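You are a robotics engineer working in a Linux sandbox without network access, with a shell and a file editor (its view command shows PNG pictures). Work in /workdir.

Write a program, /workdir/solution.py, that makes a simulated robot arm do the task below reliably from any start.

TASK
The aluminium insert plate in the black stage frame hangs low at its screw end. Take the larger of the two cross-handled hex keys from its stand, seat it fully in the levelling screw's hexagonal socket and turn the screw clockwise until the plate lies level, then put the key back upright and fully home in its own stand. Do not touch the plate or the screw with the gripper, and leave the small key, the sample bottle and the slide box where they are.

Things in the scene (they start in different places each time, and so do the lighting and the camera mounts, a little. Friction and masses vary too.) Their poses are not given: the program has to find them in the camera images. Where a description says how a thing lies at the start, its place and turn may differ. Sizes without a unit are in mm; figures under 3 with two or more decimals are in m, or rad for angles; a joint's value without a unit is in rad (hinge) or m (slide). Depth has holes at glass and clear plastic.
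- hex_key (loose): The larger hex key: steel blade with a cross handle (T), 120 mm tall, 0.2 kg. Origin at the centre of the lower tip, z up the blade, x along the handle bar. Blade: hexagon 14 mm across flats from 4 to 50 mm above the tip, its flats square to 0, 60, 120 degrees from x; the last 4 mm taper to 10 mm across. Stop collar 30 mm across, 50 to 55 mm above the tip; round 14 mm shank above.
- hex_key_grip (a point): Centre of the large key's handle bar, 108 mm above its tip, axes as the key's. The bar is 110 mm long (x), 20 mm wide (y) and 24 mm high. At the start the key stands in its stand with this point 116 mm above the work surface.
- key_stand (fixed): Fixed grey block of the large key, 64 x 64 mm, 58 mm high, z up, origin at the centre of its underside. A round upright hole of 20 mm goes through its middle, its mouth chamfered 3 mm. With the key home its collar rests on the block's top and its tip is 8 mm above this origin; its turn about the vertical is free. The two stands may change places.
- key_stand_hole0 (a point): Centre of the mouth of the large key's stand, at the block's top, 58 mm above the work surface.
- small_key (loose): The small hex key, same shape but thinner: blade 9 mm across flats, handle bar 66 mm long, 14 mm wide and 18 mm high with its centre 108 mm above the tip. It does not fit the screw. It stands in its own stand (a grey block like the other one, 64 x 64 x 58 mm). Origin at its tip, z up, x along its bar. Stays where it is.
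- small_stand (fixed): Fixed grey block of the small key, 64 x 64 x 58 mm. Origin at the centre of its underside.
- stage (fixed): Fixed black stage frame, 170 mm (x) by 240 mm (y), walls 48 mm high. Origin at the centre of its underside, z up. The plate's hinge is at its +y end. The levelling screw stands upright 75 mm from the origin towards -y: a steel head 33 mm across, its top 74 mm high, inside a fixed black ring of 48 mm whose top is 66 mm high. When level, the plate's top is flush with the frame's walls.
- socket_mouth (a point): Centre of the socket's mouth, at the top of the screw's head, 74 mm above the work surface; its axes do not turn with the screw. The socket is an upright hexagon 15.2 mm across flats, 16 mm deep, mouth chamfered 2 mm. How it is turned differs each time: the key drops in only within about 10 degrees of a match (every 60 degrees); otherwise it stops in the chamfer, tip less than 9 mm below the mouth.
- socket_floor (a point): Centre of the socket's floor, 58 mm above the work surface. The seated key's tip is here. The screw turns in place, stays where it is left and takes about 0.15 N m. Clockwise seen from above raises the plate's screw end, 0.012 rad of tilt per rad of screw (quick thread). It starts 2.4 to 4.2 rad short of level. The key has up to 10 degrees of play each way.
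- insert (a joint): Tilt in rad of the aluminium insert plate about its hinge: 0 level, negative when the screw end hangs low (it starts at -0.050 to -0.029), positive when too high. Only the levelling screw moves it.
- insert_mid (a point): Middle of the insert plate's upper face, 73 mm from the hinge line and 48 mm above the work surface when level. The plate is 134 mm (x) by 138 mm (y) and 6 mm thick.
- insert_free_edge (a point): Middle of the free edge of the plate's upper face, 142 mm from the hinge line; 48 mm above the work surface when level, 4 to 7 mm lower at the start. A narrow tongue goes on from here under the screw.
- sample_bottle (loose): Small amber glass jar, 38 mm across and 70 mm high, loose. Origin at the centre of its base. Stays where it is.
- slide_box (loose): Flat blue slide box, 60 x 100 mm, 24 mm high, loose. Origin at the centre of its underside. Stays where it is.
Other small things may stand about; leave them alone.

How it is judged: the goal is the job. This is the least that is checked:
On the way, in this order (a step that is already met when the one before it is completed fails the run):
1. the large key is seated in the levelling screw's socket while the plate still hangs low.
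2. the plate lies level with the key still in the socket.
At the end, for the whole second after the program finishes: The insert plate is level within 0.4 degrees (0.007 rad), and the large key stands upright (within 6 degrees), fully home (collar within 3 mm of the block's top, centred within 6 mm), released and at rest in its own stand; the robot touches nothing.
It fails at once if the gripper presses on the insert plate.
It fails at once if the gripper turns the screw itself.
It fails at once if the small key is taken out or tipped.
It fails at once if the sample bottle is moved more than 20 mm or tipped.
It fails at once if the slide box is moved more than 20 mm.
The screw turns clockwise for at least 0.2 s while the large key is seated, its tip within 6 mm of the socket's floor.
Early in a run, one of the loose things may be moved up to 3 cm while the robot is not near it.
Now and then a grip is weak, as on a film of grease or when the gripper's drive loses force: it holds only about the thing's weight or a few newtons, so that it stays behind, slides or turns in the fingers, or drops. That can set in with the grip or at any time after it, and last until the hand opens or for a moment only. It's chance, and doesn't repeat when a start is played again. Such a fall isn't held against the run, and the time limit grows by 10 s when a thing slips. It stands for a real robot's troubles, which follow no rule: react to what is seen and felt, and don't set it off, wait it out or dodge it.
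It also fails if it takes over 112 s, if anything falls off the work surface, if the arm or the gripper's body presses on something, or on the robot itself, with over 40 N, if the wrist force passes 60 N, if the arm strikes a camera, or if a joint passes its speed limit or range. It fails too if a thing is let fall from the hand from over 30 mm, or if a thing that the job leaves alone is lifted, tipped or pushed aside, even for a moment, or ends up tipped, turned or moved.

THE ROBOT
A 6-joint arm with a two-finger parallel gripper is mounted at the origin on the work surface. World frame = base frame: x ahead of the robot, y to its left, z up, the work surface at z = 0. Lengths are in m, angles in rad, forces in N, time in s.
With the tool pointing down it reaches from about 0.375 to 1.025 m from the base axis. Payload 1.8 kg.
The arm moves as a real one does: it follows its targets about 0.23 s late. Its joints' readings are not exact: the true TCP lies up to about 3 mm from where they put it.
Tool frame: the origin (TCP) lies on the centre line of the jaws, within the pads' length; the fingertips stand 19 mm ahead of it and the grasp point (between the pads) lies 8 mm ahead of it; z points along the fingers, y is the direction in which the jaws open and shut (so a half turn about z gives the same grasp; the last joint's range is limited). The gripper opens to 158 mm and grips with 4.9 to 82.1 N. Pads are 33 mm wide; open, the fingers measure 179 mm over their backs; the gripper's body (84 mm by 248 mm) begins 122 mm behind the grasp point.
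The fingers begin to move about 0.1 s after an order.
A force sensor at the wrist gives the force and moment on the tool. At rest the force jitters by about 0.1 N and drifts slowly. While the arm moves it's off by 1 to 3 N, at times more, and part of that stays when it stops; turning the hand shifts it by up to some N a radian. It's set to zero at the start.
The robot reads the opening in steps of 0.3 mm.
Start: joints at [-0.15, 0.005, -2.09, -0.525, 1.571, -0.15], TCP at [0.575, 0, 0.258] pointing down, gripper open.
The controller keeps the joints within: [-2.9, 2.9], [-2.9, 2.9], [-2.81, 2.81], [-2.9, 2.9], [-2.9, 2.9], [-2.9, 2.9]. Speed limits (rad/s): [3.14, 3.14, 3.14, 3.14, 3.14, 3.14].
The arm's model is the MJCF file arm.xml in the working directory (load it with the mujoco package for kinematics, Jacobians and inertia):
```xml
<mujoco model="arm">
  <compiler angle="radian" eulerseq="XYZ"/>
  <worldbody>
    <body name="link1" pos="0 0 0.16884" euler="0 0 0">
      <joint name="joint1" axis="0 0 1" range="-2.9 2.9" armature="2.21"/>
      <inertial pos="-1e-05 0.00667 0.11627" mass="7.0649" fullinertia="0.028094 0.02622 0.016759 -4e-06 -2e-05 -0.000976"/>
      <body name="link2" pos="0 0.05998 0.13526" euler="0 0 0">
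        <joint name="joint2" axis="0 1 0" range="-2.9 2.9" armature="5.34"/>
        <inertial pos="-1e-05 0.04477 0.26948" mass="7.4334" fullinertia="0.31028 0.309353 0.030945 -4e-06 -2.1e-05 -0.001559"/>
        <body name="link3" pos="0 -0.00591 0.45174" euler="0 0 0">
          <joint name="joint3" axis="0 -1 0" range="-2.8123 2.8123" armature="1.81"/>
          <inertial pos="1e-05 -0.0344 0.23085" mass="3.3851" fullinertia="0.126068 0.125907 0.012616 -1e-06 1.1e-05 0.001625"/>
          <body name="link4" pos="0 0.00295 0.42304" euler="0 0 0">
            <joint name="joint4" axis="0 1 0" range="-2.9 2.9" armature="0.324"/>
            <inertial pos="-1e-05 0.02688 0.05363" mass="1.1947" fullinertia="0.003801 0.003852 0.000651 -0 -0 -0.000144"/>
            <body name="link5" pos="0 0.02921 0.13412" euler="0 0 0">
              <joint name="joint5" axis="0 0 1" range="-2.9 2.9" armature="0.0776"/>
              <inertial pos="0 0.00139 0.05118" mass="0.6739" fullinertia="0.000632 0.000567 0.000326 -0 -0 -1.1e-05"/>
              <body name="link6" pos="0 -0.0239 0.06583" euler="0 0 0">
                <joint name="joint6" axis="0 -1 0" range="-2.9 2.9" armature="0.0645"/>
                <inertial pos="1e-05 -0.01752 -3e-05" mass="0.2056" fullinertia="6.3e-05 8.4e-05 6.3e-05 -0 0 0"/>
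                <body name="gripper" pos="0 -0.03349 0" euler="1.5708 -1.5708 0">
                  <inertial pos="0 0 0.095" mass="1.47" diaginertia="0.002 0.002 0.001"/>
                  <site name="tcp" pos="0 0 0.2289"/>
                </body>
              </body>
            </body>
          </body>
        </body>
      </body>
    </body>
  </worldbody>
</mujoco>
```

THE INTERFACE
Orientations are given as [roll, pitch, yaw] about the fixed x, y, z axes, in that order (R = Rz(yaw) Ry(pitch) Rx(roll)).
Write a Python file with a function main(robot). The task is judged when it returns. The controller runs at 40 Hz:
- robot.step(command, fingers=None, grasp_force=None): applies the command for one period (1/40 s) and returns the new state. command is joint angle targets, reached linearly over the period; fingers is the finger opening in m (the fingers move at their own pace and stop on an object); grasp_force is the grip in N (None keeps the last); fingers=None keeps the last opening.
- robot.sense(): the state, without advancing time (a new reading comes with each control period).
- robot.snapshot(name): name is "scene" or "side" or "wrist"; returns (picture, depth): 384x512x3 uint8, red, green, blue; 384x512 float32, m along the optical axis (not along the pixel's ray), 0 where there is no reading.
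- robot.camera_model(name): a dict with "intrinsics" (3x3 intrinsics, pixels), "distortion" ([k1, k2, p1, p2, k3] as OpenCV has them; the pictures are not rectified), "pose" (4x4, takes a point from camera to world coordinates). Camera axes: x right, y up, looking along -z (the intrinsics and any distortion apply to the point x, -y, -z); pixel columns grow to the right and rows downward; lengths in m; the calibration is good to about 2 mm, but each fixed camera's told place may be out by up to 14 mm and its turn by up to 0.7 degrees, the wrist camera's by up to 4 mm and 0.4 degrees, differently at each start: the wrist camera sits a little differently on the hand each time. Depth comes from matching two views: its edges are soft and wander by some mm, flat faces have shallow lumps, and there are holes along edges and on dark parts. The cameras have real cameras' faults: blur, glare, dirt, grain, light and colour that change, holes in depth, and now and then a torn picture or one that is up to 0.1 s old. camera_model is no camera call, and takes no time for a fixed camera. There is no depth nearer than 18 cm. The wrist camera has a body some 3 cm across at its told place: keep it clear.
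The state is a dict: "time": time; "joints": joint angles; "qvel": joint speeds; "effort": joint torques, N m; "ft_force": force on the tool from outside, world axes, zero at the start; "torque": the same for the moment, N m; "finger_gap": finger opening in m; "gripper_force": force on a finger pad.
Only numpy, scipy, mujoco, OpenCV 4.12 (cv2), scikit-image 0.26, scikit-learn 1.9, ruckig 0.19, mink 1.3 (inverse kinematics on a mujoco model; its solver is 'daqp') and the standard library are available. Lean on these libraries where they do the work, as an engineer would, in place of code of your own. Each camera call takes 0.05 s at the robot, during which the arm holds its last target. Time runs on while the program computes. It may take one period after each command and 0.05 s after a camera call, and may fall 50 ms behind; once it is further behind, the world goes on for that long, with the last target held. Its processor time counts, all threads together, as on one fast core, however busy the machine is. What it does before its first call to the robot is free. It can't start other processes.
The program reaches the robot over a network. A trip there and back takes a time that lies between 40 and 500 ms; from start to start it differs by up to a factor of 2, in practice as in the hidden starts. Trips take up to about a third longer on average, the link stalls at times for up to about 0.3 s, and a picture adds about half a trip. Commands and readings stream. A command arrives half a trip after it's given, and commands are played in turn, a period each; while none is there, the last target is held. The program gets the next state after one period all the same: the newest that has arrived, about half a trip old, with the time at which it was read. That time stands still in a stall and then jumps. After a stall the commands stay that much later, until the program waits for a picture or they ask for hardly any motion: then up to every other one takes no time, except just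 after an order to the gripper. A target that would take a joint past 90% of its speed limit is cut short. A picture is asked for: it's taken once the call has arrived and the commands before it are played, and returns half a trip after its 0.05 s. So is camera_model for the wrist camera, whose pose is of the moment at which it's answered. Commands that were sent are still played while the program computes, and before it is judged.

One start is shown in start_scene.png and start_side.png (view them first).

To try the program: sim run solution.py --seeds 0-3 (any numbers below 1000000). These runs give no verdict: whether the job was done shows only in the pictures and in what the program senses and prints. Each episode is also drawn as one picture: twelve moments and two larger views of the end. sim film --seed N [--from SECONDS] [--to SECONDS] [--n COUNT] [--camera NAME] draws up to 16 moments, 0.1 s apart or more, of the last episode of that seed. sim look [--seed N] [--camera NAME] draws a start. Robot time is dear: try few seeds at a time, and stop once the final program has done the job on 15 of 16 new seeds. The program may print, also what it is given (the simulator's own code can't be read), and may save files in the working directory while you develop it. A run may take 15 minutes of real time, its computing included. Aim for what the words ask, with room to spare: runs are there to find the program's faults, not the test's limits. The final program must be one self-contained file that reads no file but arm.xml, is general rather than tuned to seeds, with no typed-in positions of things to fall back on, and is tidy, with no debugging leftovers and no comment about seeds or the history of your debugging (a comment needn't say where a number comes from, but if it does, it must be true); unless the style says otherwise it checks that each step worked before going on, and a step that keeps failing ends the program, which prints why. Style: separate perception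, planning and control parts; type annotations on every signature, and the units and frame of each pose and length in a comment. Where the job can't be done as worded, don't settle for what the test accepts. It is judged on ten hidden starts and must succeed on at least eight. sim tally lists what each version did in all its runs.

View /workdir/start_scene.png

View /workdir/start_side.png

```bash
cd /workdir; ls -la; sim --help; sim run --help; sim look --help; sim film --help; nproc; python -V
```

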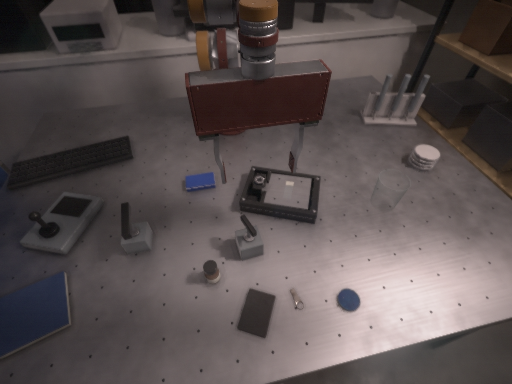

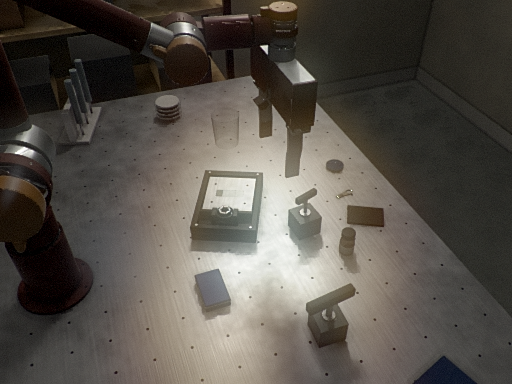

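```text
total 544
drwxr-xr-x  3 agent agent   4096 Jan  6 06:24 .
drwxr-xr-x 23 root  root    4096 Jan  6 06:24 ..
-rw-r--r--  1 agent agent   2087 Jan  1  1970 arm.xml
drwxr-xr-x  2 agent agent   4096 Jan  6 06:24 pics
-rw-r--r--  1 agent agent 230635 Jan  1  1970 start_scene.png
-rw-r--r--  1 agent agent 303381 Jan  1  1970 start_side.png
usage: sim [-h] {run,look,film,tally} ...

positional arguments:
  {run,look,film,tally}

options:
  -h, --help            show this help message and exit
usage: sim run [-h] [--seeds SEEDS] [--film] program

positional arguments:
  program

options:
  -h, --help     show this help message and exit
  --seeds SEEDS
  --film
usage: sim look [-h] [--seed SEED] [--camera CAMERA]

options:
  -h, --help       show this help message and exit
  --seed SEED
  --camera CAMERA
usage: sim film [-h] [--seed SEED] [--from START] [--to STOP] [--n N]
                [--camera CAMERA]

options:
  -h, --help       show this help message and exit
  --seed SEED
  --from START
  --to STOP
  --n N
  --camera CAMERA
4
Python 3.13.15
```

```bash
cd /workdir; ls pics; for s in 1 2 3 4 5 6; do sim look --seed $s; done; sim look --seed 1 --camera wrist; ls pics; sim tally
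```

```bash
cd /workdir; mkdir -p data; cat > probe.py <<'E'
import numpy as np, pickle, time, os
def main(robot):
    np.set_printoptions(precision=4,suppress=True)
    s=robot.sense(); print(s)
    out={}
    for n in ("scene","side","wrist"):
        m=robot.camera_model(n); print(n,m, robot.sense()['time'])
        im,d=robot.snapshot(n); print(robot.sense()['time'])
        out[n]=(m,im,d)
    out['s']=s
    k=len(os.listdir('data'))
    pickle.dump(out,open('data/p%d_%d.pkl'%(k,os.getpid()),'wb'))
E
sim run probe.py --seeds 0-1; ls data pics
```

```text
picture: /workdir/pics/look_1.png
picture: /workdir/pics/look_2.png
picture: /workdir/pics/look_3.png
picture: /workdir/pics/look_4.png
picture: /workdir/pics/look_5.png
picture: /workdir/pics/look_6.png
picture: /workdir/pics/look_7.png
look_1.png
look_2.png
look_3.png
look_4.png
look_5.png
look_6.png
look_7.png
no runs yet
```

```text
seed 0: ran (2.63 s)
  peaks (forces smoothed over 0.04 s; joint_speed as a share of its limit): {'wrist_N': 0.73, 'joint_speed': 0.0}
  printed:
    {'time': 0.0, 'joints': array([-0.1505,  0.0056, -2.0997, -0.5187,  1.5709, -0.1505]), 'qvel': array([-0.0034,  0.0066, -0.0093,  0.0055, -0.0065,  0.0001]), 'effort': array([  0.0242, -38.5161,  23.6013,  -5.3636,  -0.0072,   0.0119]), 'ft_force': array([0., 0., 0.]), 'torque': array([-0.0001, -0.0009,  0.0005]), 'gripper_force': 0.0, 'finger_gap': 0.15779800000000002}
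    scene {'intrinsics': array([[265.7422,   0.    , 255.5   ],
           [  0.    , 265.7422, 191.5   ],
           [  0.    ,   0.    ,   1.    ]]), 'distortion': array([ 0.001 , -0.0002,  0.    ,  0.    ,  0.    ]), 'pose': array([[ 0.2023, -0.7587,  0.6192,  1.0086],
           [ 0.9793,  0.1509, -0.135 , -0.1119],
           [ 0.009 ,  0.6337,  0.7735,  0.7114],
           [ 0.    ,  0.    ,  0.    ,  1.    ]])} 0.0
    0.25
    side {'intrinsics': array([[482.7733,   0.    , 269.9   ],
           [  0.    , 482.7733, 203.5533],
           [  0.    ,   0.    ,   1.    ]]), 'distortion': array([-0.0103,  0.    ,  0.    ,  0.    ,  0.    ]), 'pose': array([[ 0.9412,  0.2257, -0.2515,  0.2236],
           [-0.3379,  0.6281, -0.7009, -0.8601],
           [-0.0002,  0.7447,  0.6674,  0.8936],
           [ 0.    ,  0.    ,  0.    ,  1.    ]])} 0.25
    0.6333
    wrist {'intrinsics': array([[347.   ,   0.   , 255.556],
           [  0.   , 346.504, 187.796],
           [  0.   ,   0.   ,   1.   ]]), 'distortion': array([-0.0549,  0.062 ,  0.0002, -0.    , -0.021 ]), 'pose': array([[-0.0005,  0.9755,  0.2199,  0.6416],
           [-1.    , -0.0002, -0.0018,  0.0065],
           [-0.0017, -0.2199,  0.9755,  0.459 ],
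           [ 0.    ,  0.    ,  0.    ,  1.    ]])} 0.875
    1.225
seed 1: ran (2.63 s)
  peaks (forces smoothed over 0.04 s; joint_speed as a share of its limit): {'wrist_N': 0.73, 'joint_speed': 0.0}
  printed:
    {'time': 0.0, 'joints': array([-0.1505,  0.0056, -2.0997, -0.5187,  1.5709, -0.1505]), 'qvel': array([-0.005 ,  0.0077, -0.009 ,  0.0063, -0.0022,  0.0021]), 'effort': array([  0.0306, -38.555 ,  23.6159,  -5.3592,   0.0256,   0.0276]), 'ft_force': array([0., 0., 0.]), 'torque': array([0.0099, 0.0066, 0.0037]), 'gripper_force': 0.0, 'finger_gap': 0.15779800000000002}
    scene {'intrinsics': array([[265.7422,   0.    , 255.5   ],
           [  0.    , 265.7422, 191.5   ],
           [  0.    ,   0.    ,   1.    ]]), 'distortion': array([ 0.001 , -0.0002,  0.    ,  0.    ,  0.    ]), 'pose': array([[ 0.2531, -0.7307,  0.6341,  1.0149],
           [ 0.9674,  0.1838, -0.1743, -0.131 ],
           [ 0.0108,  0.6575,  0.7534,  0.6653],
           [ 0.    ,  0.    ,  0.    ,  1.    ]])} 0.0
    0.25
    side {'intrinsics': array([[482.7733,   0.    , 269.9   ],
           [  0.    , 482.7733, 203.5533],
           [  0.    ,   0.    ,   1.    ]]), 'distortion': array([-0.0103,  0.    ,  0.    ,  0.    ,  0.    ]), 'pose': array([[ 0.9315,  0.262 , -0.2524,  0.2234],
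           [-0.3631,  0.626 , -0.6901, -0.8466],
           [-0.0229,  0.7345,  0.6782,  0.9089],
           [ 0.    ,  0.    ,  0.    ,  1.    ]])} 0.25
    0.625
    wrist {'intrinsics': array([[347.   ,   0.   , 255.556],
           [  0.   , 346.504, 187.796],
           [  0.   ,   0.   ,   1.   ]]), 'distortion': array([-0.0549,  0.062 ,  0.0002, -0.    , -0.021 ]), 'pose': array([[-0.0006,  0.9755,  0.22  ,  0.6416],
           [-1.    , -0.0002, -0.0018,  0.0065],
           [-0.0017, -0.22  ,  0.9755,  0.459 ],
           [ 0.    ,  0.    ,  0.    ,  1.    ]])} 0.875
    1.2333
2 run
data:
p0_1350.pkl
p1_1349.pkl

pics:
look_1.png
look_2.png
look_3.png
look_4.png
look_5.png
look_6.png
look_7.png
```

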